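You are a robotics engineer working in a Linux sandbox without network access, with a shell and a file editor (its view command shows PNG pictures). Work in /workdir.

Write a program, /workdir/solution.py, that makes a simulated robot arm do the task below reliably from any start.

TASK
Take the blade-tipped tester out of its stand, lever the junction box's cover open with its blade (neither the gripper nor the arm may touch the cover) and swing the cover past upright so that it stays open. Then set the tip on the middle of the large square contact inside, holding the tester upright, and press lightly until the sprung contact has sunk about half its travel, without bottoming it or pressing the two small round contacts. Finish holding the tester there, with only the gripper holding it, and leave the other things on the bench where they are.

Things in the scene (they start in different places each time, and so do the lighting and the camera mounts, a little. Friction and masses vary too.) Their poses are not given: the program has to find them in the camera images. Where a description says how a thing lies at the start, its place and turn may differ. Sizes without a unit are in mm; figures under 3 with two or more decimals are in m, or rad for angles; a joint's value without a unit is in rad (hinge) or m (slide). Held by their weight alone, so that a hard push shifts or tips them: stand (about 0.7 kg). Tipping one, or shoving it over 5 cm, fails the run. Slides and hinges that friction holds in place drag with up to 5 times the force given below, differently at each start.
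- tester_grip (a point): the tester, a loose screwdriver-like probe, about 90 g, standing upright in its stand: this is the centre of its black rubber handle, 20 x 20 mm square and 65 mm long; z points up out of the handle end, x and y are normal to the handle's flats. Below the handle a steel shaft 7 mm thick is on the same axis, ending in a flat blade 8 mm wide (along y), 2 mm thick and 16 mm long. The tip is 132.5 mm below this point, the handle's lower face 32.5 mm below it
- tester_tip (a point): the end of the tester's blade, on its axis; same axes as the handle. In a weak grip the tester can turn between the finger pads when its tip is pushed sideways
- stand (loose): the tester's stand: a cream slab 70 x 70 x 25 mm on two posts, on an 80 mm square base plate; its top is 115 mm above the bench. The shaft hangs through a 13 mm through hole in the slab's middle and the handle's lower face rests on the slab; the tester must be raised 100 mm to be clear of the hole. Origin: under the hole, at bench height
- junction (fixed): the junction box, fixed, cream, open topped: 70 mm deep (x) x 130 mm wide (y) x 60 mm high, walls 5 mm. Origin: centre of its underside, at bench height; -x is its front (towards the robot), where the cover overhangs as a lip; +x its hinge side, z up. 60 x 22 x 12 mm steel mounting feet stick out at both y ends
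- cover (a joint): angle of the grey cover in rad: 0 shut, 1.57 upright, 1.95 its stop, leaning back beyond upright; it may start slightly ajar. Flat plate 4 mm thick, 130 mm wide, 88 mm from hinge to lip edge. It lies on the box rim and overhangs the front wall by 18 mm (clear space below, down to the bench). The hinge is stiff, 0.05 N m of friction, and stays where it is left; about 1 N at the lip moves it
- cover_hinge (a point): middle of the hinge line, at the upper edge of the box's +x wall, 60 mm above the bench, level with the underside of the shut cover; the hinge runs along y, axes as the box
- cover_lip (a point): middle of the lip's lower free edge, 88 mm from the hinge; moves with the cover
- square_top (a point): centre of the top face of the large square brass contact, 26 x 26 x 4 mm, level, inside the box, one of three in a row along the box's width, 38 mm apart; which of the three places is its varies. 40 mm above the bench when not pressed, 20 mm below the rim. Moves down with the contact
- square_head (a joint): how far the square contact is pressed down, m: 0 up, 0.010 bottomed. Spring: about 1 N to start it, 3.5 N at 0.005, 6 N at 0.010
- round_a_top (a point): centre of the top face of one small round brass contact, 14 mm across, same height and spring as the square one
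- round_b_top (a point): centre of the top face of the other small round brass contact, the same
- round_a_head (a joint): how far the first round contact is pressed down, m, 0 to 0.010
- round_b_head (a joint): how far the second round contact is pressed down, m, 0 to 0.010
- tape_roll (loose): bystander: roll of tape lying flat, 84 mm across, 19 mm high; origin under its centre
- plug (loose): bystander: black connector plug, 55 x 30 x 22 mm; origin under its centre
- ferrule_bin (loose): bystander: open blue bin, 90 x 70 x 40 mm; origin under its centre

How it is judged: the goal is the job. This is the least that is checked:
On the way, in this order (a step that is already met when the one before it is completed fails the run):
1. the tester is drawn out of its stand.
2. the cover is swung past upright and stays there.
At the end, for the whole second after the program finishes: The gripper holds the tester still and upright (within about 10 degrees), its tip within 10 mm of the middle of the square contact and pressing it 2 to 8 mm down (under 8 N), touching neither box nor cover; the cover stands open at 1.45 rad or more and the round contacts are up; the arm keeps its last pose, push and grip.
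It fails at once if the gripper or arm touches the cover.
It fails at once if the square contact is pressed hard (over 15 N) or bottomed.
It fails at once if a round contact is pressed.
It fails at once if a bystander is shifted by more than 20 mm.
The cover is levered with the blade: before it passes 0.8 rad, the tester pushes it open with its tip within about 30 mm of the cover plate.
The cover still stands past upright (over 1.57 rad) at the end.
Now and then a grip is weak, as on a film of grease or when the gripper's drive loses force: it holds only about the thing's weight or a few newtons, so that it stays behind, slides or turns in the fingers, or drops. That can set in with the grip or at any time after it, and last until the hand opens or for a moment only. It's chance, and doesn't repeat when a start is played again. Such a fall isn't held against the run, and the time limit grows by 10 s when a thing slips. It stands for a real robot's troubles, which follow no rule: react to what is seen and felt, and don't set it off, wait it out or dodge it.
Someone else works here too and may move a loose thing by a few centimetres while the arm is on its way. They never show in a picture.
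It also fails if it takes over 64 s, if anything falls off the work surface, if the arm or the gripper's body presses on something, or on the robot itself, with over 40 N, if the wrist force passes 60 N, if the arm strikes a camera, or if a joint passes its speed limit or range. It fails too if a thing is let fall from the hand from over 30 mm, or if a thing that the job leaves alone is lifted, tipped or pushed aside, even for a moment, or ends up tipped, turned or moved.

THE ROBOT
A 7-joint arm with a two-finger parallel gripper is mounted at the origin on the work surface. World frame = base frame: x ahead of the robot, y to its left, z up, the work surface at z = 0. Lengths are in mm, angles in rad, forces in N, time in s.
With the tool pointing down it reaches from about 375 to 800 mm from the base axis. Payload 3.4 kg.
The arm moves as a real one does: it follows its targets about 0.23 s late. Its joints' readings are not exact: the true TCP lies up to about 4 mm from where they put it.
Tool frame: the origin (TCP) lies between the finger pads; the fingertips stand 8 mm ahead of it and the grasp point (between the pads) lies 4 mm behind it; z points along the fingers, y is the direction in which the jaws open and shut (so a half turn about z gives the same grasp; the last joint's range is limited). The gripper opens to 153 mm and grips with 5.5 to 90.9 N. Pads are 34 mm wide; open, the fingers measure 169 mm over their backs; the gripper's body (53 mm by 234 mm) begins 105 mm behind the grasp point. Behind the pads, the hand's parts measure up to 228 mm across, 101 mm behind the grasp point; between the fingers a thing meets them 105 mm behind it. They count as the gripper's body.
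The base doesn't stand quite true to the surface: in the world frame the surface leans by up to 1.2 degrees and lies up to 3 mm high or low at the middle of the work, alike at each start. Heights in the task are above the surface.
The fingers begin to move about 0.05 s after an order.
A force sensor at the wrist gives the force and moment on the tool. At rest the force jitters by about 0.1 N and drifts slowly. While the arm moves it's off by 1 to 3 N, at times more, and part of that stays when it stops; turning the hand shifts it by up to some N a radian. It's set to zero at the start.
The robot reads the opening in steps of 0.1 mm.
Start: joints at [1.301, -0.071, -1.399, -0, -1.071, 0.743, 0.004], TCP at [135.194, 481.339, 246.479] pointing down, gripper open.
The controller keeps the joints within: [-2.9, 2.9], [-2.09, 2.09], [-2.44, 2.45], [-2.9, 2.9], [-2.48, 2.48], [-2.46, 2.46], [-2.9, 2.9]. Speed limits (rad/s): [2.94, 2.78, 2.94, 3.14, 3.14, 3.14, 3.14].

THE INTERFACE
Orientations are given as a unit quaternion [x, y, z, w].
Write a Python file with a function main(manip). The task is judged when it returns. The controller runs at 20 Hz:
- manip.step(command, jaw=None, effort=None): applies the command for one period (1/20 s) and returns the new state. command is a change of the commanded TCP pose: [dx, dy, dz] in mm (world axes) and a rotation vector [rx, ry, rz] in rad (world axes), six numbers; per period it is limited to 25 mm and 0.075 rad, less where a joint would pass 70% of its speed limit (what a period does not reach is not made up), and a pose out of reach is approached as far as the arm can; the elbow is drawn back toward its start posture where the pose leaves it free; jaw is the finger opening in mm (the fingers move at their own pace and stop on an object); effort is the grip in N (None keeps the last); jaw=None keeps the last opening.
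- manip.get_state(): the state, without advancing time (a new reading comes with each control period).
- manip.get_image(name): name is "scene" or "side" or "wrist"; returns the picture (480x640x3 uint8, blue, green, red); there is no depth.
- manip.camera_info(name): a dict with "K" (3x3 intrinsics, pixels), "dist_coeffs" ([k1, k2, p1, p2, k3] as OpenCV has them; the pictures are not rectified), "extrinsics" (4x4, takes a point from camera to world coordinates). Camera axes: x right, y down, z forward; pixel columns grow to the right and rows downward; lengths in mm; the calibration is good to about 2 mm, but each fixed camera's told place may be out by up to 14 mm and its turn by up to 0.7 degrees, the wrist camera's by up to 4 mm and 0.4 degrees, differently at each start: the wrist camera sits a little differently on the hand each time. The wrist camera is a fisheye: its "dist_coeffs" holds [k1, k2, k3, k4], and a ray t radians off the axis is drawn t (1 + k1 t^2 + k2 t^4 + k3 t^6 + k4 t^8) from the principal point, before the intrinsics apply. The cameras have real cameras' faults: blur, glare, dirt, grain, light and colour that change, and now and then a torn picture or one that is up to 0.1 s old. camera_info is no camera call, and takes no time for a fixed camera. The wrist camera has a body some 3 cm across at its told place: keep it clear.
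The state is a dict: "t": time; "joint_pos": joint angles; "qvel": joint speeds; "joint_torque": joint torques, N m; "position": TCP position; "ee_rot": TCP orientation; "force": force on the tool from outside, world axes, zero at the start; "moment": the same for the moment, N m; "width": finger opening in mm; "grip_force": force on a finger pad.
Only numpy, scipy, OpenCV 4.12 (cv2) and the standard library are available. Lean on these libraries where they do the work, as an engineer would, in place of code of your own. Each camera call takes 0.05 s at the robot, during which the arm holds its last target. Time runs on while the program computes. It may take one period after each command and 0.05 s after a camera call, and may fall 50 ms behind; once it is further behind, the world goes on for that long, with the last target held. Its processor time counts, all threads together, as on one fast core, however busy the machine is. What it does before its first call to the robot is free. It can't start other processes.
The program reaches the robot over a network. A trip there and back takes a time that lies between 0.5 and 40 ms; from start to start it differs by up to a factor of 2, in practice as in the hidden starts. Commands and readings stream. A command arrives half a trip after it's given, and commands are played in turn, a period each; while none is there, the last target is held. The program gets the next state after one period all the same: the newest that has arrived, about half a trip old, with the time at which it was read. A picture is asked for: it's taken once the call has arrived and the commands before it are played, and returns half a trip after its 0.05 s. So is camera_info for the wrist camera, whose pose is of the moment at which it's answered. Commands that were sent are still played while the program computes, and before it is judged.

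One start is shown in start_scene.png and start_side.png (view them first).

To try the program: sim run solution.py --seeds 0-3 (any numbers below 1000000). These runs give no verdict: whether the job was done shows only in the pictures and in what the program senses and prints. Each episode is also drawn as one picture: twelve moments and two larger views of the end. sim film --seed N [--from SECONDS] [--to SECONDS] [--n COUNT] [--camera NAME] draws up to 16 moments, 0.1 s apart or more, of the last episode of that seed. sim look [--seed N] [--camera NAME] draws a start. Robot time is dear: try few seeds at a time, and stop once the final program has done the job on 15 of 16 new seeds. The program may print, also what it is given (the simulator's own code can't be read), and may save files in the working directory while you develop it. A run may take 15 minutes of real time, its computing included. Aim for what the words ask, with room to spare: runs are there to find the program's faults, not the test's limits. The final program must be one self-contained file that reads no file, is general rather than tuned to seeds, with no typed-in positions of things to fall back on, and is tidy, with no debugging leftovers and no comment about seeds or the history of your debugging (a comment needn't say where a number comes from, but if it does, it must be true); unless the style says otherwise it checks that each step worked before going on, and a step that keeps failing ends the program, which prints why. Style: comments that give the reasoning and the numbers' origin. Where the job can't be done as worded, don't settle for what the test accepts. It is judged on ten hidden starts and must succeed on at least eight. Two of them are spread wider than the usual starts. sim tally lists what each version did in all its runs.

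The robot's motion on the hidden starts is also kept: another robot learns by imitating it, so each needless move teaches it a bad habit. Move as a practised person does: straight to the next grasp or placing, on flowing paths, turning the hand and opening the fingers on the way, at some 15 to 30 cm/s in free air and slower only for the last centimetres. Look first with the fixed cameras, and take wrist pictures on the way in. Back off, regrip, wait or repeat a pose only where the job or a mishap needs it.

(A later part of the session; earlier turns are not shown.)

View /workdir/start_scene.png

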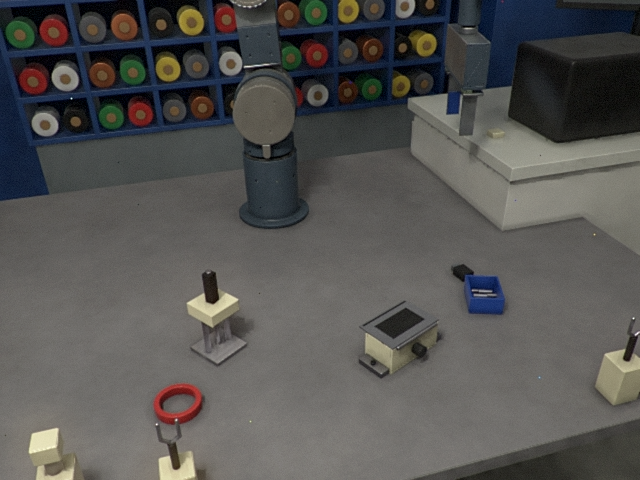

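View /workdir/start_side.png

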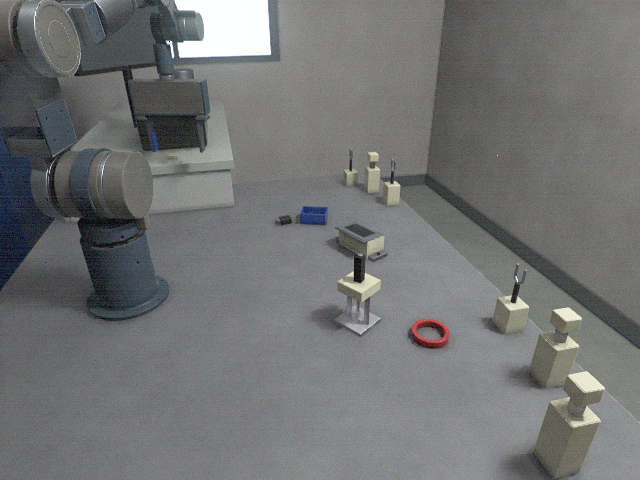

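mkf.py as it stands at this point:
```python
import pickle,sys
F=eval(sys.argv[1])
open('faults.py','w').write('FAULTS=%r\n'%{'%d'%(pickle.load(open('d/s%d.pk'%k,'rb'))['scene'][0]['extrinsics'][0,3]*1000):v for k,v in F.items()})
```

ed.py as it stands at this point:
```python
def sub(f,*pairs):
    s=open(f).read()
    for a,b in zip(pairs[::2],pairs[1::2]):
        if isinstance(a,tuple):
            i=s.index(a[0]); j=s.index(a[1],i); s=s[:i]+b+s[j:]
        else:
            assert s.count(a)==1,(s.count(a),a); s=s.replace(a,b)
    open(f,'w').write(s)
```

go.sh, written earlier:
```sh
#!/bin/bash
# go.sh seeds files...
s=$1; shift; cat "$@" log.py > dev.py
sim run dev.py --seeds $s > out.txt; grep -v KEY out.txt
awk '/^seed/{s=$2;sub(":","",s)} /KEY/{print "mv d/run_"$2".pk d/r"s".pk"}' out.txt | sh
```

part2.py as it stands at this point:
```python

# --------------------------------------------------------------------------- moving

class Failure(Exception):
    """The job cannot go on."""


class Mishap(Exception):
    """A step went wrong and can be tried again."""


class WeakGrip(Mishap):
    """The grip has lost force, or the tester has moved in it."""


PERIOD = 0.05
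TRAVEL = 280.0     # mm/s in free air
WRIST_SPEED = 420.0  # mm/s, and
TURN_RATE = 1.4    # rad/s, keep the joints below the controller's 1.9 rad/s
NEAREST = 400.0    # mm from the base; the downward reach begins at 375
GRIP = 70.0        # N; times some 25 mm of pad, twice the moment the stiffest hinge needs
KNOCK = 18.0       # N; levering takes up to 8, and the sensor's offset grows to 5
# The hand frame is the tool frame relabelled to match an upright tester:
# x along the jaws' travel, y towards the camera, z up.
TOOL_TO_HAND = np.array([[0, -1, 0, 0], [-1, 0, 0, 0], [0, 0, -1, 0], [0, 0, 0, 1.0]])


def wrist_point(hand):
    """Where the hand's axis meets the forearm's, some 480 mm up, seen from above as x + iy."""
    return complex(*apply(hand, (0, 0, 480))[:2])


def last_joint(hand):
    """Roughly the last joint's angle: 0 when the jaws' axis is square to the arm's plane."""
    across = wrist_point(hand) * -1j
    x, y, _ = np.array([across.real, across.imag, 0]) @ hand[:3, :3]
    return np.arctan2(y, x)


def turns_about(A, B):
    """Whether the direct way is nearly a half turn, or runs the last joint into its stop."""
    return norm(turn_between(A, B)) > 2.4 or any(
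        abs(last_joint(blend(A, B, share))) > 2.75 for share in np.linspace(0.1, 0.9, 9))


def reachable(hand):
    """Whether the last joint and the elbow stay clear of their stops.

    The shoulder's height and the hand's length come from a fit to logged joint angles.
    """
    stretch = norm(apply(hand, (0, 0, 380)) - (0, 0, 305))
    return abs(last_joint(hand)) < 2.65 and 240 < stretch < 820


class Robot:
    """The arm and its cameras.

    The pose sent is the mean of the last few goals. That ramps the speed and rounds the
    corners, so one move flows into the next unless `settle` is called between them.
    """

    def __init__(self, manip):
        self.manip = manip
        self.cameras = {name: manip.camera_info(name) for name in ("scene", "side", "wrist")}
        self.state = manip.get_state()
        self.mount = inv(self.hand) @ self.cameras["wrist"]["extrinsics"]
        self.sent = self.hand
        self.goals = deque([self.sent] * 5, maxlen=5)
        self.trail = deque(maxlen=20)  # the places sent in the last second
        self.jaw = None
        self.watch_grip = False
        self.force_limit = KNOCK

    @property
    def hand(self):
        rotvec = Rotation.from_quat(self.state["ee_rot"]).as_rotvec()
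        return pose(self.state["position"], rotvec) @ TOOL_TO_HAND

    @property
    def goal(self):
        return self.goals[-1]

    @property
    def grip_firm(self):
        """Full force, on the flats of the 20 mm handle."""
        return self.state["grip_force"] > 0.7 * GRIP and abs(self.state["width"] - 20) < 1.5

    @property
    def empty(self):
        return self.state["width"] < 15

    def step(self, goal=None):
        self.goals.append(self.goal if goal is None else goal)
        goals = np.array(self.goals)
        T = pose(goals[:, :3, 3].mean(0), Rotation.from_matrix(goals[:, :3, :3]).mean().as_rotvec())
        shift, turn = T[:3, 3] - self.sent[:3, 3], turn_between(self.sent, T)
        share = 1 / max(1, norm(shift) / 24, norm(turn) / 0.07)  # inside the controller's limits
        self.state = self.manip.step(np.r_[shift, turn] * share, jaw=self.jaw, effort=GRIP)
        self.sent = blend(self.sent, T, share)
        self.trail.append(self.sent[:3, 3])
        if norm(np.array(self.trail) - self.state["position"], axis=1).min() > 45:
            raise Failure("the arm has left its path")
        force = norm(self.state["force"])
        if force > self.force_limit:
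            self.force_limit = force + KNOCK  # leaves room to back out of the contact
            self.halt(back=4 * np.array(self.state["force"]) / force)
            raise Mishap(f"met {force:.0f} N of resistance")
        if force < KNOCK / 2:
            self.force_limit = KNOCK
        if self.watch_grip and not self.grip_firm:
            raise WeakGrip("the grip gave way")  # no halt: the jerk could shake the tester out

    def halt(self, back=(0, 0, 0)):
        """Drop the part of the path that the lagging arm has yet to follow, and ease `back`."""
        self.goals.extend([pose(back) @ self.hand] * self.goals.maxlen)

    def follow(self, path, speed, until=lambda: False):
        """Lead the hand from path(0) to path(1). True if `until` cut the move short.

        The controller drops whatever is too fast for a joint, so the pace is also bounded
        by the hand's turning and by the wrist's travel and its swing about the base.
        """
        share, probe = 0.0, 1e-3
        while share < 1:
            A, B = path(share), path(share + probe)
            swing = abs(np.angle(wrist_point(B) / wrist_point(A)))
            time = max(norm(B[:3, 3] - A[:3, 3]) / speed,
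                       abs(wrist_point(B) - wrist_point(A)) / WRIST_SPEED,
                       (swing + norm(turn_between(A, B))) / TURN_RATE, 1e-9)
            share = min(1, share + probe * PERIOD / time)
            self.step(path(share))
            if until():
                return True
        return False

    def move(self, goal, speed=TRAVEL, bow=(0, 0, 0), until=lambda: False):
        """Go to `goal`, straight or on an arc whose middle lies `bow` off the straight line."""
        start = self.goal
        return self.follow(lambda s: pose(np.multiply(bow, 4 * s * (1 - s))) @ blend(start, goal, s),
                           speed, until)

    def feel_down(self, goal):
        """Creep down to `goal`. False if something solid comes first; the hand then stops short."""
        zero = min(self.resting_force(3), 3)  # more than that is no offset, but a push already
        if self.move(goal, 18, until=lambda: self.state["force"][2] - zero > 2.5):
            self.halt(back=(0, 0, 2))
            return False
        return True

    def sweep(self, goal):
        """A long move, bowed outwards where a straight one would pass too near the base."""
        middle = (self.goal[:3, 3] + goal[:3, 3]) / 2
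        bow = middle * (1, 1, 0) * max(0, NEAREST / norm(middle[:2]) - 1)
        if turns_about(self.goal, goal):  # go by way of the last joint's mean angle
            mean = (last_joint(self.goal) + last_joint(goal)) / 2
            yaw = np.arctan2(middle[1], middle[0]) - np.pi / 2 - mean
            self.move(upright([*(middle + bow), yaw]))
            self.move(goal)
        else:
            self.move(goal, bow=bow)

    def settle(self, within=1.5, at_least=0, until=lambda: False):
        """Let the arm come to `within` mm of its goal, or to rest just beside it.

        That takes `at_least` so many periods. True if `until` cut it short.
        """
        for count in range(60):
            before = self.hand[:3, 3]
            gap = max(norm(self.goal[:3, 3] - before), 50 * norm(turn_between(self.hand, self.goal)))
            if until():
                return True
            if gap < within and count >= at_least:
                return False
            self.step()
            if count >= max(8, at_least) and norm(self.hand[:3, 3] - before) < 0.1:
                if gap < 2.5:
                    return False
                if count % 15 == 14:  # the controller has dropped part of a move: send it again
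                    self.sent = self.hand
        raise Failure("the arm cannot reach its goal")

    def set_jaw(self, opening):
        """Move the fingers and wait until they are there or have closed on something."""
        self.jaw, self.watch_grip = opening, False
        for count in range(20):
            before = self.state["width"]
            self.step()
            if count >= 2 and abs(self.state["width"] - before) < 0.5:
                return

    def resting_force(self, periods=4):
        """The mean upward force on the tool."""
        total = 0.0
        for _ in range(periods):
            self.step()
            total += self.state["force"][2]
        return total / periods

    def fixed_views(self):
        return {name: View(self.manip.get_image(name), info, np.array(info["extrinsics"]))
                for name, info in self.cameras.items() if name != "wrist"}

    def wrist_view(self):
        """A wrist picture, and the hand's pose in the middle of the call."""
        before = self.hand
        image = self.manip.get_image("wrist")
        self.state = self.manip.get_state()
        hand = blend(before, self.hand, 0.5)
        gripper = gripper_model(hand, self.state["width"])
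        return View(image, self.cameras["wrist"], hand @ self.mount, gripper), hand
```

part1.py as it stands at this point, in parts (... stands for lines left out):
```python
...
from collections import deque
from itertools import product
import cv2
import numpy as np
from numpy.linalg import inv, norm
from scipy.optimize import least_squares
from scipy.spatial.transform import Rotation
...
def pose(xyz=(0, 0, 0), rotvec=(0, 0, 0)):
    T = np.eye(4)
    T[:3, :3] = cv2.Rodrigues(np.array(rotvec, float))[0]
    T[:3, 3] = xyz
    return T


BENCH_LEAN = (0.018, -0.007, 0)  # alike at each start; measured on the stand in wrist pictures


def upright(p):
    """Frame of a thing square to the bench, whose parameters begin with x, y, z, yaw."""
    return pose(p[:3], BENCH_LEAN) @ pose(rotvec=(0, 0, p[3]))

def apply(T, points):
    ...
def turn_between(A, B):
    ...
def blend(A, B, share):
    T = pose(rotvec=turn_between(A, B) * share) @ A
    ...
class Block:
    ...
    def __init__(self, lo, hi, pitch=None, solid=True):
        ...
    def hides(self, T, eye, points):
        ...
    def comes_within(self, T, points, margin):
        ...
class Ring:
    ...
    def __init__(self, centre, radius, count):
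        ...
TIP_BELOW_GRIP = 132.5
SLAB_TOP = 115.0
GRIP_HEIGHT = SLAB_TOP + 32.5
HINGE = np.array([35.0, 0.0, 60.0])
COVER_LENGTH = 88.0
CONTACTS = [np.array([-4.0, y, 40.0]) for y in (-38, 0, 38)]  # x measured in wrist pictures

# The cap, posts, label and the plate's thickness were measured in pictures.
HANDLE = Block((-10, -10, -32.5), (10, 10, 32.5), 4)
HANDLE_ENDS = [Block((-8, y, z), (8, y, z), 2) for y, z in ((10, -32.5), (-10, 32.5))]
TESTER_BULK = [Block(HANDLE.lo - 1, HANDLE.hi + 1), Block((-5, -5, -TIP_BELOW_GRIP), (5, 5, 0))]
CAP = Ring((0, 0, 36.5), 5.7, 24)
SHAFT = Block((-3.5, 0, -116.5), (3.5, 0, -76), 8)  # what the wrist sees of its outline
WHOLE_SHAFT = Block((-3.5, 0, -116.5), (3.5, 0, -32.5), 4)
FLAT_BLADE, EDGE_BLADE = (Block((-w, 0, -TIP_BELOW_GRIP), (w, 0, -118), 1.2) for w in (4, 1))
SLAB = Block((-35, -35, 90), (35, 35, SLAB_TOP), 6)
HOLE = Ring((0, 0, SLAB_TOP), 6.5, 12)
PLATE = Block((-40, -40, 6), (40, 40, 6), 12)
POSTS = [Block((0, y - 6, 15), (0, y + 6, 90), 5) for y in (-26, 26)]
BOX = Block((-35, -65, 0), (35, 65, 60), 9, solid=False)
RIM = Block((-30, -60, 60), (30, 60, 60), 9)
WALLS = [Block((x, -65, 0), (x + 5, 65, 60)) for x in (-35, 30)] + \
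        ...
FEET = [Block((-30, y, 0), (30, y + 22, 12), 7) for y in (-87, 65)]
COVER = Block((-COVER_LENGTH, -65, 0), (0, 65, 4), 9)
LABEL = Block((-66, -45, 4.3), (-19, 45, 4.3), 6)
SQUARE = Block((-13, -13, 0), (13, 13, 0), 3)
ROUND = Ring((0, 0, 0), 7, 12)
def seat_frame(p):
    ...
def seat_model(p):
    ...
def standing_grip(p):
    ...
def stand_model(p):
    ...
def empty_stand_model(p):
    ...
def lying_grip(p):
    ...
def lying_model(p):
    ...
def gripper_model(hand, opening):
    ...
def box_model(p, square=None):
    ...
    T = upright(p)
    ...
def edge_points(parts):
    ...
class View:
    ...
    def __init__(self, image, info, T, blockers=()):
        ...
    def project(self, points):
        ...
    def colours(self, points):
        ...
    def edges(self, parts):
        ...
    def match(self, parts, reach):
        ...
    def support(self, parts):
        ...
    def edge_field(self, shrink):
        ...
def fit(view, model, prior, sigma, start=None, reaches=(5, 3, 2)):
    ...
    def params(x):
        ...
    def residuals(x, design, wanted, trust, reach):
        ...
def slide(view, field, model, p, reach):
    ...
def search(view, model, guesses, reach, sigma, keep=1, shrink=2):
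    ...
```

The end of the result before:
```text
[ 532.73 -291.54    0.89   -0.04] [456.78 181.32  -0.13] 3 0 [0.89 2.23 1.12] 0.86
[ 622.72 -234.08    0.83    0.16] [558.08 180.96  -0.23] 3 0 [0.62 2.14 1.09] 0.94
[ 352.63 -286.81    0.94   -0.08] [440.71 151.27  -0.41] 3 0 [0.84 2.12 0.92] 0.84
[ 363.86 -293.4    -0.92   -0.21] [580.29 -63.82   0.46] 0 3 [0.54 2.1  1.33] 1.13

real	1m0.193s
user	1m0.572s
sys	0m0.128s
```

```bash
cd /workdir; python3 mkf.py "{13:('drop',8.0,30,8),18:('weak',15.6)}"; cat >> faults.py <<'E'
_sv=Job.survey
def _survey(s):
    _sv(s)
    if s.stand[1]>-310: s.stand[:2]+=(45,25)
Job.survey=_survey
E
./go.sh 13,17,18 part1.py part2.py part3.py faults.py | grep -v -e printed -e ' seat -\?[01]\.'
cat part1.py part2.py part3.py | grep -v '^ *LOG(' > solution.py; awk 'length>100{print FILENAME": "FNR}' solution.py; wc -l solution.py
```

```bash
cd /workdir; grep -v '^ *LOG(' part3.py | head -330
```

```bash
cd /workdir; grep -v '^ *LOG(' part3.py | tail -n +331
```

```text
seed 13: ran (12.29 s, 0.78 s of it while the program computed)
  peaks (forces smoothed over 0.04 s; joint_speed as a share of its limit): {'wrist_N': 3.41, 'joint_speed': 0.3}
      4.22 stand [ 479.25 -321.53  -13.94    0.41   -0.16   -0.48   -0.14] 0.84
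      4.54 stand [ 479.4  -321.18  -11.67    0.4    -0.54   -0.39   -0.14] 0.84
      5.83 stand [ 479.85 -322.09  -10.37    0.41   -0.3    -0.7    -0.13] 0.76
      INJECT ('drop', 8.0, 30, 8)
    8.1 s: the grip gave way
    8.6 s: the tester has left the fingers
      9.53 fallen [553.48 -13.64  -4.62   6.07] 0.92
      9.65 fallen [550.52  -8.67  -4.31   2.95] 0.99
      10.97 fallen [551.68 -15.85  -4.48   2.93] 0.89
    stopped: the fallen tester lies where the hand cannot get at it
seed 17: ran (17.41 s, 0.5 s of it while the program computed)
  peaks (forces smoothed over 0.04 s; joint_speed as a share of its limit): {'wrist_N': 4.45, 'joint_speed': 0.35}
      4.05 stand [ 355.03 -286.31  -12.17   -0.33    0.47   -0.14    0.01] 0.81
      4.58 stand [ 353.85 -286.75  -13.37   -0.33    0.57   -0.35    0.08] 0.79
      5.87 stand [ 355.44 -286.09  -10.91   -0.33    0.41   -0.38    0.14] 0.86
      8.94 box [ 619.   -113.34   -5.76   -0.37    0.05] 0.83
      12.20 box [ 617.01 -110.99   -5.96   -0.38    1.85] 0.89
      12.20 square [ 0.42 -0.1  -0.07] 0.00
      13.98 hover [ 617.75 -110.74   -5.96   -0.38    1.86] 0.90
      15.23 touch [-0.16  1.46] 0.00
      16.07 push [-4.21  3.48] 0.00
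    done: pressing with 3.5 N, cover at 1.86 rad
seed 18: ran (31.36 s, 0.64 s of it while the program computed)
  peaks (forces smoothed over 0.04 s; joint_speed as a share of its limit): {'wrist_N': 7.65, 'joint_speed': 0.41}
      3.86 stand [ 454.52 -241.62  -11.37    0.22    0.11    1.1    -0.11] 0.75
      4.48 stand [ 453.44 -241.44  -12.71    0.22    1.58   -0.38   -0.19] 0.81
      5.77 stand [ 456.35 -239.85   -9.45    0.23    0.4    -0.46   -0.14] 0.78
      9.18 box [518.74  65.65  -2.35  -0.15   0.06] 0.80
      12.37 box [515.71  68.07  -3.51  -0.15   1.78] 0.86
      12.37 square [ 0.32 -0.1  -0.06] 0.00
      14.04 hover [516.74  67.84  -3.51  -0.15   1.79] 0.69
      15.39 touch [-1.19  1.38] 0.00
      INJECT ('weak', 15.6)
    15.7 s: the grip gave way
      18.02 stand [ 455.87 -239.11   -9.34    0.22    0.      0.     -0.14] 0.92
      23.12 stand [ 456.53 -239.8    -9.43    0.23   -0.81    1.76   -0.13] 0.77
      26.08 box [516.67  67.48  -3.47  -0.15   1.78] 0.75
      26.08 square [ 0.32 -0.08 -0.07] 0.00
      27.86 hover [516.69  67.92  -3.47  -0.15   1.79] 0.74
      29.26 touch [-1.67  1.54] 0.00
      30.03 push [-5.56  3.48] 0.00
    done: pressing with 3.5 N, cover at 1.79 rad
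seed 13 drawn, picture: /workdir/pics/film_52_13.png
seed 17 drawn, picture: /workdir/pics/film_52_17.png
seed 18 drawn, picture: /workdir/pics/film_52_18.png
3 run
solution.py: 476
solution.py: 506
solution.py: 704
1150 solution.py
```

```text

# -------------------------------------------------------------------------- the job

SEEN = 0.42         # least support for a fit; true fits reach 0.6 to 0.9
GRASP_DEPTH = 8.0   # TCP below the handle's centre: 48 mm of pad on it, tips 16 mm off the slab
SWING_TO = 1.80     # cover angle: well past upright, and 11 mm at the blade short of its stop
STAYS_OPEN = 1.65   # upright, and a margin for the camera's error
ANY_ANGLE = np.arange(0, 2, 0.15)  # of the cover, in steps that a fit can bridge
OVER_ALL = 170.0    # height at which the tip clears the upright cover's 148 mm
HALF_TRAVEL = 3.5   # N on the contact at 5 mm
SPRING_RATE = 0.47  # N/mm: the contact's 0.5, softened by the give of the arm
TO_TIP = pose((0, 0, -TIP_BELOW_GRIP))


def nearest_half_turn(yaw, wanted):
    return wanted + (yaw - wanted + np.pi / 2) % np.pi - np.pi / 2


class Job:
    def __init__(self, manip):
        self.robot = Robot(manip)
        self.stand = self.box = None   # parameters of stand_model and box_model
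        self.seat = None               # those of seat_model, while the tester is held
        self.first_views = {}          # the fixed cameras' pictures of the untouched bench
        self.square = None             # which contact is the square one
        self.turn_at_stand = self.turn_at_box = 0  # 0 or pi: which side the camera is on
        self.jaw_middle = 0.0          # where the wrist camera sees the jaws meet, along x
        self.fallen = False            # the tester is out of the hand and has to be found
        self.blade_across = False      # it was picked up by the flats square to the blade
        self.slid = False              # the tester has moved in the present grip

    # Poses

    @property
    def tip(self):
        return self.robot.hand @ seat_frame(self.seat) @ TO_TIP

    @property
    def slanted(self):
        """Held across the fingers, as picked off the bench; the wrist does not see its cap."""
        return abs(self.seat[3]) > 0.6

    def bench_height(self, p):
        return p[2] - apply(inv(upright(self.stand)), p[:3])[2]

    def holding(self, tip, turn):
        """The hand's pose that puts the tester's tip at `tip`."""
        return tip @ pose(rotvec=(0, 0, turn)) @ inv(seat_frame(self.seat) @ TO_TIP)

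    def grasp_pose(self, above=0.0):
        return standing_grip(self.stand) @ pose((0, 0, above - GRASP_DEPTH),
                                                (0, 0, self.turn_at_stand))

    def over_hole(self, height):
        """The hand's pose that holds the tip `height` above the slab's top."""
        return self.holding(standing_grip(self.stand) @ pose((0, 0, height - 32.5)),
                            self.turn_at_stand)

    def over_contact(self, height):
        return self.holding(upright(self.box) @ pose(CONTACTS[self.square] + (0, 0, height)),
                            self.turn_at_box)

    def lever_tip(self, angle, clearance=0.0):
        """The tip's pose when the blade holds the cover at `angle`, or `clearance` short of it.

        At first the lip rides on the sloping blade. Its distance from the tip shrinks from
        13 to 10 mm: were it to grow, the lip would catch on the shaft's shoulder at 16 mm.
        Once the cover is the steeper of the two, the tip pushes on its underside. The
        tester straightens on the way, to end upright.
        """
        # More slope lifts better, but near the base the elbow cannot fold far enough for it.
        slope = np.interp(norm(self.box[:2]), (480, 620), (0.47, 0.58))
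        tilt = np.interp(angle, (0.4, SWING_TO), (slope, 0))
        overlap = np.interp(angle, (0, 0.6), (13, 10))
        on_blade = overlap if angle < np.pi / 2 - tilt else 0
        touch = apply(pose(HINGE, (0, angle, 0)), (overlap - on_blade - COVER_LENGTH, 0, 0))
        half_blade = 1.0
        return (upright(self.box) @ pose(touch, (0, -tilt, 0))
                @ pose((-half_blade - clearance, 0, -on_blade)))

    def levering(self, angle, clearance=0.0):
        return self.holding(self.lever_tip(angle, clearance), self.turn_at_box)

    # Looking

    def locate(self, name, views, model, yaws, rest, sigma):
        """Find a thing anywhere in reach ahead of the arm, in the two fixed cameras' views."""
        tiles = product(range(400, 721, 160), range(-400, 401, 160))
        guesses = [(x, y, 0, yaw, *rest) for x, y in tiles for yaw in np.radians(yaws)]
        p, support = search(views["scene"], model, guesses, 85, sigma, keep=3)
        if support < SEEN:
            raise Mishap(f"the scene camera does not show the {name}")
        q, support = search(views["side"], model, [p], 50, sigma, shrink=1)
        return (p + q) / 2 if support > SEEN else p  # the two cameras err independently

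    def locate_stand(self, views):
        return self.locate("stand", views, stand_model, (-30, 0, 30), (0, 0, 0),
                           (20, 20, 0, 0.3, 0, 0, 0))

    def survey(self):
        views = self.first_views = self.robot.fixed_views()
        self.stand = self.locate_stand(views)
        views["side"].blockers = stand_model(self.stand)
        self.box = self.locate("box", views, box_model, range(-45, 46, 15), (0.04,),
                               (20, 20, 0, 0.3, 0.1))

        # The outline repeats every quarter turn. The blade is in line with the two posts.
        def posts_seen(yaw):
            def model(p):
                return stand_model(p) + [(post, upright([*p[:3], yaw])) for post in POSTS]
            return sum(slide(view, view.edge_field(1), model, self.stand, 30)[0]
                       for view in views.values())

        yaw = max((self.stand[3], self.stand[3] + np.pi / 2), key=posts_seen)
        self.stand[3] = nearest_half_turn(yaw, 0)

    def choose_turns(self):
        """Either way round gives the same grasp: take what is in reach with the least turning."""
        at_box = [self.lever_tip(0) @ inv(TO_TIP), self.lever_tip(SWING_TO) @ inv(TO_TIP)]

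        def cost(turns):
            first, second = (pose(rotvec=(0, 0, turn)) for turn in turns)
            hands = [standing_grip(self.stand) @ first] + [hand @ second for hand in at_box]
            return (sum(not reachable(hand) for hand in hands),
                    2 * norm(turn_between(hands[0], hands[2]))
                    + 0.5 * norm(turn_between(self.robot.goal, hands[0])))

        self.turn_at_stand, self.turn_at_box = min(product((0, np.pi), repeat=2), key=cost)

    def look_at_stand(self, view, model=stand_model):
        """The stand is loose and may have been moved, so it is sought afresh each time."""
        prior = self.stand * (1, 1, 1, 1, 0, 0, 1)
        guesses = [prior + (0, 0, 0, turn, 0, 0, 0) for turn in (0, -0.25, 0.25)]
        depth = 8 if model is stand_model else 0.5  # by the time it is empty, its height is known
        p, support = search(view, model, guesses, 70, (10, 10, depth, 0.2, 1.5, 1.5, 0.1))
        if support > SEEN:
            self.stand = p
        return support > SEEN

    def look_in_hand(self, view, hand):
        """Measure the tester's seat in the fingers. True if it has moved."""
        def model(p):
            return [(shape, hand @ T) for shape, T in seat_model(p)]

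        def cap_row(p):
            return view.project(apply(hand @ seat_frame(p), CAP.points))[:, 1].mean()

        gripper, view.blockers = view.blockers, view.blockers[:1]  # fingers hide none of it
        wide = (12, 6, 3, 2)
        p, support = fit(view, model, self.seat, (3, 2, 8, 0.02), reaches=wide)
        # The cap moves by about a pixel for each mm that the handle slides.
        moved = support < SEEN or abs(cap_row(p) - cap_row(self.seat)) > 4
        if moved:
            # From behind, sliding looks much like swinging. The loads favour sliding, so a
            # swing is believed only if it fits clearly better.
            slid = [fit(view, model, self.seat, (1, 0.2, 25, 0.003), self.seat + (0, 0, by, 0), wide)
                    for by in range(-40, 21, 10)]
            swung = [fit(view, model, self.seat, (1, 2, 10, 0.2), self.seat + (0, 0, 0, by), wide)
                     for by in (-0.3, -0.1, 0.1, 0.3)]
            p, support = max(slid + [(q, s - 0.15) for q, s in swung], key=lambda f: f[1])
            if support > SEEN:
                self.seat = p
        else:  # closing the jaws centred the handle; the rest is better known from the stand
            self.jaw_middle, self.seat = p[0], np.r_[p[0], self.seat[1:]]
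        view.blockers = gripper + [(part, hand @ seat_frame(self.seat)) for part in TESTER_BULK]
        return moved

    def look_holding(self):
        """A wrist picture, in which the tester is first seen to sit as it did."""
        seat = self.seat
        for _ in range(2):  # one picture may be torn
            self.seat = seat
            view, hand = self.robot.wrist_view()
            if not self.look_in_hand(view, hand):
                return view
        self.slid = True
        raise WeakGrip("the tester slid in the fingers")

    def look_at_box(self, angles, leeway=0):
        """Measure the box, its cover being near one of `angles`. Returns the picture.

        One picture gives the box's distance only to some 5 mm, so its height is taken from
        the stand, which shares its bench, and may depart from that by about `leeway`.
        """
        self.box[2] = self.bench_height(self.box)
        for _ in range(3):
            view = self.look_holding()
            guesses = [np.r_[self.box[:4], angle] for angle in angles]
            p, support = search(view, box_model, guesses, 35, (10, 10, leeway, 0.1, 0.1),
                                keep=min(2, len(guesses)))
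            if support > SEEN:
                self.box = np.r_[p[:4], max(p[4], 0)]
                return view
        raise Mishap("the wrist camera does not show the box")

    def look_inside(self):
        view = self.look_at_box(ANY_ANGLE)
        if self.box[4] < STAYS_OPEN:
            raise Mishap(f"the cover stands at only {self.box[4]:.2f} rad")
        self.find_square(view)

    def find_square(self, view):
        """The square has a dark mark, 7 mm across, in its middle; the round ones are plain.

        That shows even where glare has washed out the brass and its outline.
        """
        def red(points):
            return view.colours(apply(upright(self.box), points))[:, 2]

        def mark(centre):
            around = np.percentile(red(centre + ROUND.points * 0.8), 20)
            return 1 - red(centre + ROUND.points * 0.2).mean() / around

        shifts = list(product(range(-2, 3), range(-2, 3), [0]))
        marks = [max(mark(place + shift) for shift in shifts) for place in CONTACTS]
        _, second, best = sorted(marks)
        if best < 0.04 or best < 2 * second:
            raise Mishap("cannot tell which contact is the square one")
        self.square = int(np.argmax(marks))

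    def find_fallen(self, view, near, span, earlier=None):
        """Seek the lying tester within `span` of `near`. Returns its parameters and support.

        The picture is mapped onto the bench at 3 mm a cell. Only patches that are dark, and
        were not so in the same camera's `earlier` view, can be its handle.
        """
        steps = np.arange(-span, span, 3.0)
        grid = apply(upright([*near[:2], self.bench_height(near), 0]),
                     np.dstack(np.meshgrid(steps, steps, 0)))

        def light(picture):
            cells = picture.colours(grid + (0, 0, 12)).max(2)
            return cells / np.median(cells)

        dark = light(view) < 0.72 * (np.minimum(light(earlier), 1.2) if earlier else 1)
        dark = cv2.morphologyEx(np.uint8(dark), cv2.MORPH_OPEN, np.ones((3, 3)))
        view.blockers += empty_stand_model(self.stand) + box_model(self.box)
        guesses = []
        for outline in cv2.findContours(dark, cv2.RETR_LIST, cv2.CHAIN_APPROX_SIMPLE)[0]:
            _, sides, _ = cv2.minAreaRect(outline)
            if 40 < 3 * max(sides) < 160:
                centre = grid[outline[:, 0, 1], outline[:, 0, 0]].mean(0)
                guesses += [(*centre, yaw) for yaw in np.radians(range(0, 360, 12))]
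        if not guesses:
            return None, 0
        p, support = search(view, lying_model, guesses, 20, (5, 5, 0, 0.2), keep=4, shrink=1)
        return p, support

    def sight_tip(self):
        """Correct the seat of a tester held upright over the stand, where the wrist cannot see.

        Each fixed camera shows how far to its left the shaft hangs from the hole. Its own
        error shifts both alike. If either does not see them, the hole is found by feel alone.
        """
        self.robot.settle(within=0.5)
        believed, lefts, errors = self.tip[:3, 3], [], []
        for view in self.robot.fixed_views().values():
            stand, stand_seen = search(view, empty_stand_model, [self.stand], 40,
                                       (20, 20, 0, 0.05, 0, 0, 0), shrink=1)
            expected = believed + stand[:3] - self.stand[:3]
            sight = expected - view.eye
            facing = np.arctan2(sight[1], sight[0]) + np.pi / 2

            def model(p):
                return [(WHOLE_SHAFT, upright([*p, facing]) @ inv(TO_TIP))]

            tip, shaft_seen = search(view, model, [expected], 8, (3, 3, 0), shrink=1)
            if min(stand_seen, shaft_seen) < SEEN:
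                return
            lefts.append([np.cos(facing), np.sin(facing)])
            errors.append((tip - expected)[:2] @ lefts[-1])
        self.seat[:3] += np.r_[np.linalg.solve(lefts, errors), 0] @ self.robot.hand[:3, :3]

    # Steps

    def approach_stand(self):
        """Come down over the handle, aiming by two wrist pictures on the way."""
        robot = self.robot
        self.choose_turns()
        robot.jaw = 100  # clears the handle even if it stands 35 mm from where it was seen
        robot.sweep(self.grasp_pose(above=125))
        seen = False
        for above in (85, 65):  # the fingertips pass the handle's top at 53
            robot.move(self.grasp_pose(above), 150)
            seen |= self.look_at_stand(robot.wrist_view()[0])
        if not seen:
            robot.move(self.grasp_pose(above=125))
            robot.settle(within=10)
            self.stand[:2] = self.locate_stand(robot.fixed_views())[:2]
            raise Mishap("the stand is not where it was")

    def take_tester(self):
        robot = self.robot
        off = inv(self.grasp_pose()) @ robot.goal
        if norm(off[:2, 3]) > 20 or off[2, 3] > 70 or off.diagonal().min() < 0.9:
            self.approach_stand()  # else the open fingers are still about the handle
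        for _ in range(4):
            off = inv(self.grasp_pose()) @ robot.goal
            if norm(off[:2, 3]) > 20:  # the stand has just been moved: cross above the handle
                robot.move(pose((0, 0, max(0, 70 - off[2, 3]))) @ robot.goal)
                robot.settle(within=10)
                robot.move(self.grasp_pose(70))
                robot.settle(within=10)
            robot.jaw = 70
            robot.move(self.grasp_pose(), 150)
            robot.settle()
            seen = self.look_at_stand(robot.wrist_view()[0])
            off = inv(self.grasp_pose()) @ robot.goal
            # The shaft has 3 mm of play in the hole; the pads have 7 to spare on each side.
            if seen and (np.abs(off[:3, 3]) < (2.5, 4, 6)).all() and abs(off[1, 0]) < 0.2:
                break
        else:
            raise Mishap("cannot line the fingers up with the handle")
        robot.set_jaw(0)
        self.seat = np.r_[(inv(robot.hand) @ standing_grip(self.stand))[:3, 3], 0]
        self.slid, robot.watch_grip = False, True
        robot.move(robot.goal @ pose((0, 0, 135)), 200)
        self.look_holding()  # the arm lags, so the shaft is still in the hole if it has slipped
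        robot.settle(within=30)  # now the tip has risen the 100 mm that free it

    def carry(self, goal, height, until=lambda: False):
        """Go to `goal`, on an arc that has the tip at least `height` above the bench halfway."""
        robot = self.robot
        if turns_about(robot.goal, goal):  # do that well above everything
            robot.move(pose((0, 0, max(0, 330 - robot.goal[2, 3]))) @ robot.goal)
            robot.sweep(pose((0, 0, max(0, 330 - goal[2, 3]))) @ goal)
            return robot.move(goal, until=until)
        middle = (blend(robot.goal, goal, 0.5) @ seat_frame(self.seat) @ TO_TIP)[:3, 3]
        rise = max(0, self.bench_height(middle) + height - middle[2])
        return robot.move(goal, bow=(0, 0, rise), until=until)
```

```text

    def open_cover(self):
        robot = self.robot
        # 35 mm short of the lip is more than the fixed cameras can be out.
        shut = self.box[4] < 0.2
        self.carry(pose((0, 0, 40)) @ self.levering(self.box[4], clearance=35),
                   SLAB_TOP + 20 if shut else OVER_ALL)
        robot.settle(within=3)
        self.look_at_box((0.05, 0.2, 0.4) if shut else ANY_ANGLE, leeway=0.7)
        start = self.box[4]
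        robot.move(self.levering(start, clearance=18), 150)
        robot.move(self.levering(start), 70)
        try:
            robot.follow(lambda s: self.levering(start + s * (SWING_TO - start)), 100)
            robot.settle(within=2.5)
        finally:  # where the cover should now be, should the swing have been cut short
            x, _, z = apply(inv(upright(self.box)), self.tip[:3, 3]) - HINGE
            self.box[4] = max(start, np.arctan2(z, -x))
        self.look_inside()

    def press_contact(self):
        robot = self.robot
        if self.square is None or norm(self.tip[:2, 3] - self.box[:2]) > 100:
            # From here the fingers hide none of the three contacts.
            lookout = upright(self.box) @ pose((-15, -30 * np.cos(self.turn_at_box), OVER_ALL))
            self.carry(self.holding(lookout, self.turn_at_box), OVER_ALL)
            robot.settle(within=3)
            self.look_inside()
        robot.move(self.over_contact(50), 180)  # 30 mm above the rim
        robot.move(self.over_contact(8), 120)  # twice what the joints can be out
        robot.settle(within=1)
        view = self.look_holding()
        p, support = fit(view, lambda p: box_model(p, self.square), self.box, (3, 3, 0, 0.02, 0.05))
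        if support > SEEN:
            self.box = p
        zero = robot.resting_force()  # the sensor's offset changes with every fast move

        def height():
            return (inv(self.over_contact(0)) @ robot.hand)[2, 3]

        def load():
            return robot.state["force"][2] - zero

        push = 0.0
        for _ in range(6):
            if push < 0.8:  # less than the 1 N that starts the spring: not touching yet
                # At this speed the arm's lag carries it on by less than half the travel.
                robot.move(self.over_contact(min(height(), 5)), 30)
                if not robot.move(self.over_contact(-12), 10, until=lambda: load() > 1.3):
                    self.look_holding()
                    raise Mishap("felt no contact under the tip")
                push = load()
            sink = np.clip((HALF_TRAVEL - push) / SPRING_RATE, -4.5, 4.5)
            robot.move(self.over_contact(height() - sink), 10)
            robot.settle(within=0.3)
            self.look_holding()
            push = robot.resting_force() - zero
            if abs(push - HALF_TRAVEL) < 0.6:  # 3.8 to 6.2 mm
                print(f"done: pressing with {push:.1f} N, cover at {self.box[4]:.2f} rad")
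                return
        raise Mishap("the push on the contact does not settle")

    # Mishaps

    def back_off(self):
        """Take the tip out from under the cover or out of the box, and above the rim."""
        robot, box = self.robot, upright(self.box)
        x, y, z = apply(inv(box) @ robot.goal @ seat_frame(self.seat) @ TO_TIP, (0, 0, 0))
        if abs(x) < 110 and abs(y) < 100:
            if x < -35 or z > 70:
                robot.move(pose(-20 * box[:3, 0]) @ robot.goal, 120)
            robot.move(pose((0, 0, max(0, 100 - z))) @ robot.goal, 150)
            robot.settle(within=30)

    def check_held(self):
        if self.robot.empty:
            raise WeakGrip("the tester has left the fingers")

    def reseat(self):
        """Find how the tester sits now in a grip that is not to be trusted. Returns the picture."""
        view, hand = self.robot.wrist_view()
        self.check_held()
        if not self.slanted:
            self.look_in_hand(view, hand)
        return view

    def enter_hole(self):
        """Put the tip in the stand's hole. It has 2.5 mm of room; a miss is felt, and aimed off."""
        robot = self.robot
        for aside in ((0, 0), (0, 3.5), (0, -3.5), (3.5, 0), (-3.5, 0), (0, 7), (0, -7)):
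            self.stand[4:6] = apply(pose(rotvec=(0, 0, self.stand[6])), (*aside, 0))[:2]
            robot.move(self.over_hole(7), 100)
            robot.settle()
            entered, before = robot.feel_down(self.over_hole(-15)), self.seat[2]
            self.reseat()
            if entered and self.seat[2] < before + 4:  # a slippery handle yields without a push
                return
            robot.move(self.over_hole(7), 100)
        raise WeakGrip("the tip does not find the hole")

    def set_down(self):
        """With the shaft in the hole, lower the handle to 8 mm above the slab and let go."""
        robot = self.robot

        def landed():  # sooner than thought, if it has slid on
            return robot.state["force"][2] > 6 or robot.empty

        for gap, speed in ((30, 120), (8, 50)):
            self.reseat()
            goal = self.over_hole(gap - 100)
            if goal[2, 3] < robot.goal[2, 3]:
                if robot.move(goal, speed, until=landed) or robot.settle(within=4, until=landed):
                    robot.halt(back=(0, 0, 3))
                    break
        robot.set_jaw(50)
        self.seat = None

    def renew_grip(self):
        """Only opening the hand is sure to end a weak grip, and for that the stand is needed."""
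        robot = self.robot

        def recovered():
            return robot.grip_firm and not self.slid

        x, y, z = apply(inv(upright(self.stand)), self.tip[:3, 3])
        if np.hypot(x, y) < 8 and z < SLAB_TOP - 40:  # too deep to leave the hole before it stops
            robot.halt()
            robot.settle(within=2, at_least=6)
        else:
            self.back_off()
            self.carry(self.over_hole(50), OVER_ALL if np.hypot(x, y) > 100 else 0,
                       until=lambda: recovered() or robot.empty)
            self.check_held()
            if recovered():  # the force came back on the way, before anything was seen to slide
                self.look_holding()
                robot.settle(within=30)
                robot.watch_grip = True
                return
            robot.settle(within=3)
            if self.slanted:
                self.sight_tip()
            elif not self.look_at_stand(self.reseat(), empty_stand_model):
                raise WeakGrip("the wrist camera does not show the stand")
            self.enter_hole()
        self.set_down()

    def seek_tester(self):
        """With empty fingers: the tester's place on the bench, or None if it is in its stand."""
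        robot = self.robot
        robot.jaw = 150  # out of the camera's way
        if norm(robot.hand[:2, 3] - self.stand[:2]) < 60:
            robot.move(self.grasp_pose(above=100))
            robot.settle(within=3)
            view, _ = robot.wrist_view()
            if self.look_at_stand(view) and view.support(stand_model(self.stand)[2:]) > 0.55:
                return None
        robot.move(pose((0, 0, max(0, 280 - robot.goal[2, 3]))) @ robot.goal)
        robot.settle(within=3, at_least=12)  # it bounces for a moment
        # It can bounce a long way, so the fixed cameras say where the wrist is to look.
        found = [self.find_fallen(view, robot.hand[:3, 3], 380, self.first_views[name])
                 for name, view in robot.fixed_views().items()]
        places = [p[:3] for p, support in sorted(found, key=lambda f: -f[1]) if support > SEEN]
        for place in places + [robot.hand[:3, 3]]:
            over = place[:2] * max(1, NEAREST / norm(place[:2]))
            yaw = np.arctan2(place[1], place[0]) + np.pi * (last_joint(robot.goal) > 0)
            robot.sweep(upright([*over, 240, yaw]) @ pose((0, -50, 0)))
            robot.settle(within=3)
            lying, support = self.find_fallen(robot.wrist_view()[0], place, 120)
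            if support > 0.55:
                return lying
        raise Failure("the tester fell, and is not seen lying flat on the bench")

    def pick_up(self, lying):
        """Lift the tester off the bench and stand it in the stand, to be grasped as before.

        The more the hand leans towards the handle's end now, the less it must at the stand.
        """
        robot = self.robot
        things = edge_points(empty_stand_model(self.stand) + box_model(self.box))

        def grasp(lean, turn, above=0):
            corner = 8 * np.cos(lean) + 17 * np.sin(lean)  # the pads' lowest point below the TCP
            return (upright(lying) @ pose((0, 0, corner + 3 + above), (lean, 0, 0))
                    @ pose(rotvec=(0, 0, turn)))

        def possible(hand):
            return reachable(hand) and norm(apply(hand, (0, 0, 380))[:2]) > 280 and not any(
                part.comes_within(T, things, 8) for part, T in gripper_model(hand, 44))

        ways = [way for way in product((0.7, 0.5, 0.3, 0.1), (0, np.pi)) if possible(grasp(*way))]
        if not ways:
            raise Failure("the fallen tester lies where the hand cannot get at it")
        lean, turn = ways[0]
        robot.sweep(grasp(lean, turn, above=170))
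        robot.jaw = 70
        robot.move(grasp(lean, turn, above=45))
        robot.settle()
        view, _ = robot.wrist_view()
        guesses = [lying + (0, 0, 0, by) for by in np.linspace(-0.15, 0.15, 9)]
        lying, support = search(view, lying_model, guesses, 20, (5, 5, 0, 0.1), keep=3, shrink=1)
        flat, on_edge = (view.support([(blade, lying_grip(lying))])
                         for blade in (FLAT_BLADE, EDGE_BLADE))
        if support < SEEN:
            raise Mishap("lost sight of the fallen tester")
        robot.jaw = 44
        robot.move(grasp(lean, turn, above=20), 100)  # the pads are still above the handle
        robot.settle()
        robot.feel_down(grasp(lean, turn))
        robot.settle()
        robot.set_jaw(0)
        if not robot.grip_firm:
            robot.set_jaw(44)
            raise Mishap("got no firm hold of the fallen tester")
        self.seat = np.r_[(inv(robot.hand) @ lying_grip(lying))[:3, 3] * (0, 1, 1),
                          (np.pi / 2 - lean) * np.cos(turn)] + (self.jaw_middle, 0, 0, 0)
        self.fallen, self.slid, self.blade_across = False, True, flat > on_edge
        robot.move(pose((0, 0, 270)) @ robot.goal)

        # At the stand the arm has room to lean sideways, away from the box, but not inwards.
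        outward = complex(*self.stand[:2])
        away = -np.sign(np.angle(complex(*self.box[:2]) / outward))
        self.turn_at_stand = turn
        self.stand[4:] = 0, 0, np.angle(outward) + 1.4 * away - np.pi / 2 - self.stand[3]

    def recover(self, mishap):
        """Bring things back to where one of the three steps can begin."""
        robot = self.robot
        if isinstance(mishap, WeakGrip):
            robot.watch_grip = False
        if self.seat is not None and robot.empty:
            self.seat, self.fallen = None, True
        if self.fallen:
            lying = self.seek_tester()
            if lying is not None:
                self.pick_up(lying)
            self.fallen = False
        if self.seat is None:
            return
        if robot.watch_grip:
            self.back_off()
            return
        slanted = self.slanted
        self.renew_grip()
        if slanted:  # leave the handle upwards, to come down on it squarely
            self.stand[6] += self.blade_across * np.pi / 2
            robot.move(pose((0, 0, 90)) @ robot.goal)

    def run(self):
        mishaps = []
        while len(mishaps) < 7:
            try:
                if mishaps:
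                    self.recover(mishaps[-1])
                if self.box is None:
                    self.survey()
                if self.seat is None:
                    self.take_tester()
                if self.box[4] < STAYS_OPEN:
                    self.open_cover()
                self.press_contact()
                return
            except Mishap as mishap:
                print(f"{self.robot.state['t']:.1f} s: {mishap}")
                mishaps.append(mishap)
        raise Failure(f"too many mishaps, the last being: {mishaps[-1]}")


def main(manip):
    try:
        Job(manip).run()
    except Failure as failure:
        print("stopped:", failure)
```

```bash
cd /workdir; python3 - <<'E'
from ed import sub
sub('part3.py',
"48 mm of pad on it, tips 16 mm off the slab","a long hold, the tips 16 mm off the slab",
"off[2, 3] > 70 or","off[2, 3] > 110 or",
"            self.approach_stand()  # else the open fingers are still about the handle","            self.approach_stand()  # else this is a regrip, and the hand is already in line",
'''        robot.jaw = 150  # out of the camera's way
        if norm(robot.hand[:2, 3] - self.stand[:2]) < 60:
''','''        if norm(robot.hand[:2, 3] - self.stand[:2]) < 60:
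            robot.jaw = 100
''',
"        # It can bounce a long way","        robot.jaw = 150  # out of the wrist camera's way\n        # It can bounce a long way",
'''            lying, support = self.find_fallen(robot.wrist_view()[0], place, 120)
            if support > 0.55:
''','''            view, _ = robot.wrist_view()
            box, support = search(view, box_model, [self.box], 35, (10, 10, 0, 0.1, 0.1))
            if support > 0.6:  # the fingers may have to pass close to it
                self.box = box
            lying, support = self.find_fallen(view, place, 120)
            if support > 0.55:
''',
"        places = [p[:3]","        self.box[2] = self.bench_height(self.box)\n        places = [p[:3]",
'''"""Lift the tester off the bench and stand it in the stand, to be grasped as before.''','''"""Lift the tester off the bench, to be put in its stand and grasped as before.''',
("        def possible(hand)","        if not ways"),'''        def lookout(lean, turn):
            return grasp(lean, turn, above=20) @ pose((0, 0, 80))

        def possible(hand, opening):
            """In reach, the wrist clear of the arm's column, the gripper of stand and box."""
            return reachable(hand) and norm(apply(hand, (0, 0, 380))[:2]) > 280 and not any(
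                part.comes_within(T, things, 5) for part, T in gripper_model(hand, opening))

        ways = [way for way in product((0.7, 0.5, 0.3, 0.1), (0, np.pi))
                if possible(grasp(*way), 34) and possible(lookout(*way), 60)]
''',
'''        robot.sweep(grasp(lean, turn, above=170))
        robot.jaw = 70
        robot.move(grasp(lean, turn, above=45))
''','''        robot.jaw = 60
        robot.sweep(pose((0, 0, 90)) @ lookout(lean, turn))
        robot.move(lookout(lean, turn))
''',"robot.jaw = 44","robot.jaw = 34  # 7 mm to spare on each side of the handle","robot.set_jaw(44)","robot.set_jaw(34)",
'''        robot.move(pose((0, 0, 270)) @ robot.goal)

''','',
"- np.pi / 2 - self.stand[3]\n","- np.pi / 2 - self.stand[3]\n        robot.move(pose((0, 0, 270)) @ robot.goal)\n",
'''        p, support = search(view, lying_model, guesses, 20, (5, 5, 0, 0.2), keep=4, shrink=1)
        LOG('fallen', p, support, view, lying_model(p))
        return p, support
''','''        return search(view, lying_model, guesses, 20, (5, 5, 0, 0.2), keep=4, shrink=1)
''',
'''            slid = [fit(view, model, self.seat, (1, 0.2, 25, 0.003), self.seat + (0, 0, by, 0), wide)''','''            seat = self.seat
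            slid = [fit(view, model, seat, (1, 0.2, 25, 0.003), seat + (0, 0, by, 0), wide)''',
"fit(view, model, self.seat, (1, 2, 10, 0.2), self.seat + (0, 0, 0, by), wide)","fit(view, model, seat, (1, 2, 10, 0.2), seat + (0, 0, 0, by), wide)",
'''        # 35 mm short of the lip is more than the fixed cameras can be out.
        shut = self.box[4] < 0.2
''','''        shut = self.box[4] < 0.2
        # 35 mm short of the lip is more than the fixed cameras can be out.
''',
("def nearest_half_turn","class Job"),"",
"nearest_half_turn(yaw, 0)","(yaw + np.pi / 2) % np.pi - np.pi / 2",
"and may depart from that by about `leeway`.","and held to that with a sigma of `leeway`.")
sub('part2.py','''        return self.follow(lambda s: pose(np.multiply(bow, 4 * s * (1 - s))) @ blend(start, goal, s),
''','''        return self.follow(lambda s: pose(4 * s * (1 - s) * np.array(bow)) @ blend(start, goal, s),
''',
"# N; times some 25 mm of pad, twice the moment the stiffest hinge needs","# N; 8 N on the blade pries the pads apart with about 25",
"            gap = max(norm(self.goal[:3, 3] - before), 50 * norm(turn_between(self.hand, self.goal)))","            gap = max(norm(self.goal[:3, 3] - before),\n                      50 * norm(turn_between(self.hand, self.goal)))  # 0.02 rad counts as 1 mm",
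"        T = pose(goals[:, :3, 3].mean(0), Rotation.from_matrix(goals[:, :3, :3]).mean().as_rotvec())","        T = pose(goals[:, :3, 3].mean(0),\n                 Rotation.from_matrix(goals[:, :3, :3]).mean().as_rotvec())",
"WRIST_SPEED = 420.0  # mm/s, and\nTURN_RATE = 1.4    # rad/s, keep the joints below the controller's 1.9 rad/s","WRIST_SPEED = 420  # mm/s; with TURN_RATE it keeps the joints below the controller's 1.9 rad/s\nTURN_RATE = 1.4    # rad/s")
sub('part1.py',"# alike at each start; measured on the stand in wrist pictures","# alike at each start; measured by wrist pictures and touch",
"were measured in pictures.","were estimated from pictures.",
"TESTER_BULK = [Block(HANDLE.lo - 1, HANDLE.hi + 1), Block(","TESTER_BULK = [Block(HANDLE.lo - 1, HANDLE.hi + 1),  # what the held tester hides\n               Block(")
E
python3 mkf.py "{13:('drop',8.0,30,8),15:('drop',10.3,30,8)}"; ./go.sh 13,15 part1.py part2.py part3.py faults.py | grep -v -e printed -e ' seat -\?[01]\.'
cat part1.py part2.py part3.py | grep -v '^ *LOG(' > solution.py; awk 'length>100{print FILENAME": "FNR}' solution.py
```

```text
seed 13: ran (44.08 s, 1.01 s of it while the program computed)
  peaks (forces smoothed over 0.04 s; joint_speed as a share of its limit): {'wrist_N': 4.23, 'joint_speed': 0.48}
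      4.23 stand [ 479.24 -321.51  -13.8     0.4    -0.13   -0.44   -0.13] 0.82
      4.56 stand [ 479.41 -321.19  -11.72    0.4    -0.55   -0.39   -0.14] 0.84
      5.84 stand [ 479.86 -322.09  -10.42    0.41   -0.31   -0.72   -0.13] 0.76
      INJECT ('drop', 8.0, 30, 8)
    8.1 s: the grip gave way
    8.6 s: the tester has left the fingers
      15.07 fallen 0.7 0.0 flat 0.62 edge 0.49 [553.35 -14.22  -4.2    3.18] 0.79
      23.19 sight 0.85 [28.26  4.03  0.  ] 0.81
      23.26 sight 0.95 [  1.48 -17.1    0.  ] 0.97
      30.33 stand [ 475.37 -325.98  -16.52    0.4    -1.89   -1.01   -2.42] 0.79
      30.62 stand [ 475.37 -325.77  -16.04    0.41   -2.     -1.16   -2.4 ] 0.77
      31.90 stand [ 476.74 -325.87  -10.7     0.41   -2.09   -0.6    -2.4 ] 0.73
      35.72 box [644.93  15.65  -2.64  -0.21   0.05] 0.85
      38.98 box [642.11  18.44  -3.38  -0.22   1.85] 0.79
      38.98 square [-0.02  0.22 -0.03] 0.00
      40.72 hover [642.43  18.67  -3.38  -0.21   1.87] 0.77
      41.92 touch [0.28 1.31] 0.00
      42.75 push [-3.89  3.05] 0.00
    done: pressing with 3.1 N, cover at 1.87 rad
seed 15: ran (14.59 s, 0.78 s of it while the program computed)
  peaks (forces smoothed over 0.04 s; joint_speed as a share of its limit): {'wrist_N': 8.13, 'joint_speed': 0.39}
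      3.77 stand [ 432.88 -200.12  -10.22   -0.1     0.41    0.82   -0.01] 0.73
      4.10 stand [ 432.57 -199.43  -10.46   -0.11    0.43    0.47   -0.01] 0.78
      5.38 stand [ 433.69 -198.71   -7.34   -0.1     0.44    0.46    0.05] 0.76
      8.95 box [535.84 134.42  -1.56  -0.35   0.17] 0.81
      INJECT ('drop', 10.3, 30, 8)
    10.4 s: the grip gave way
    10.9 s: the tester has left the fingers
    stopped: the fallen tester lies where the hand cannot get at it
seed 13 drawn, picture: /workdir/pics/film_54_13.png
seed 15 drawn, picture: /workdir/pics/film_54_15.png
2 run
```

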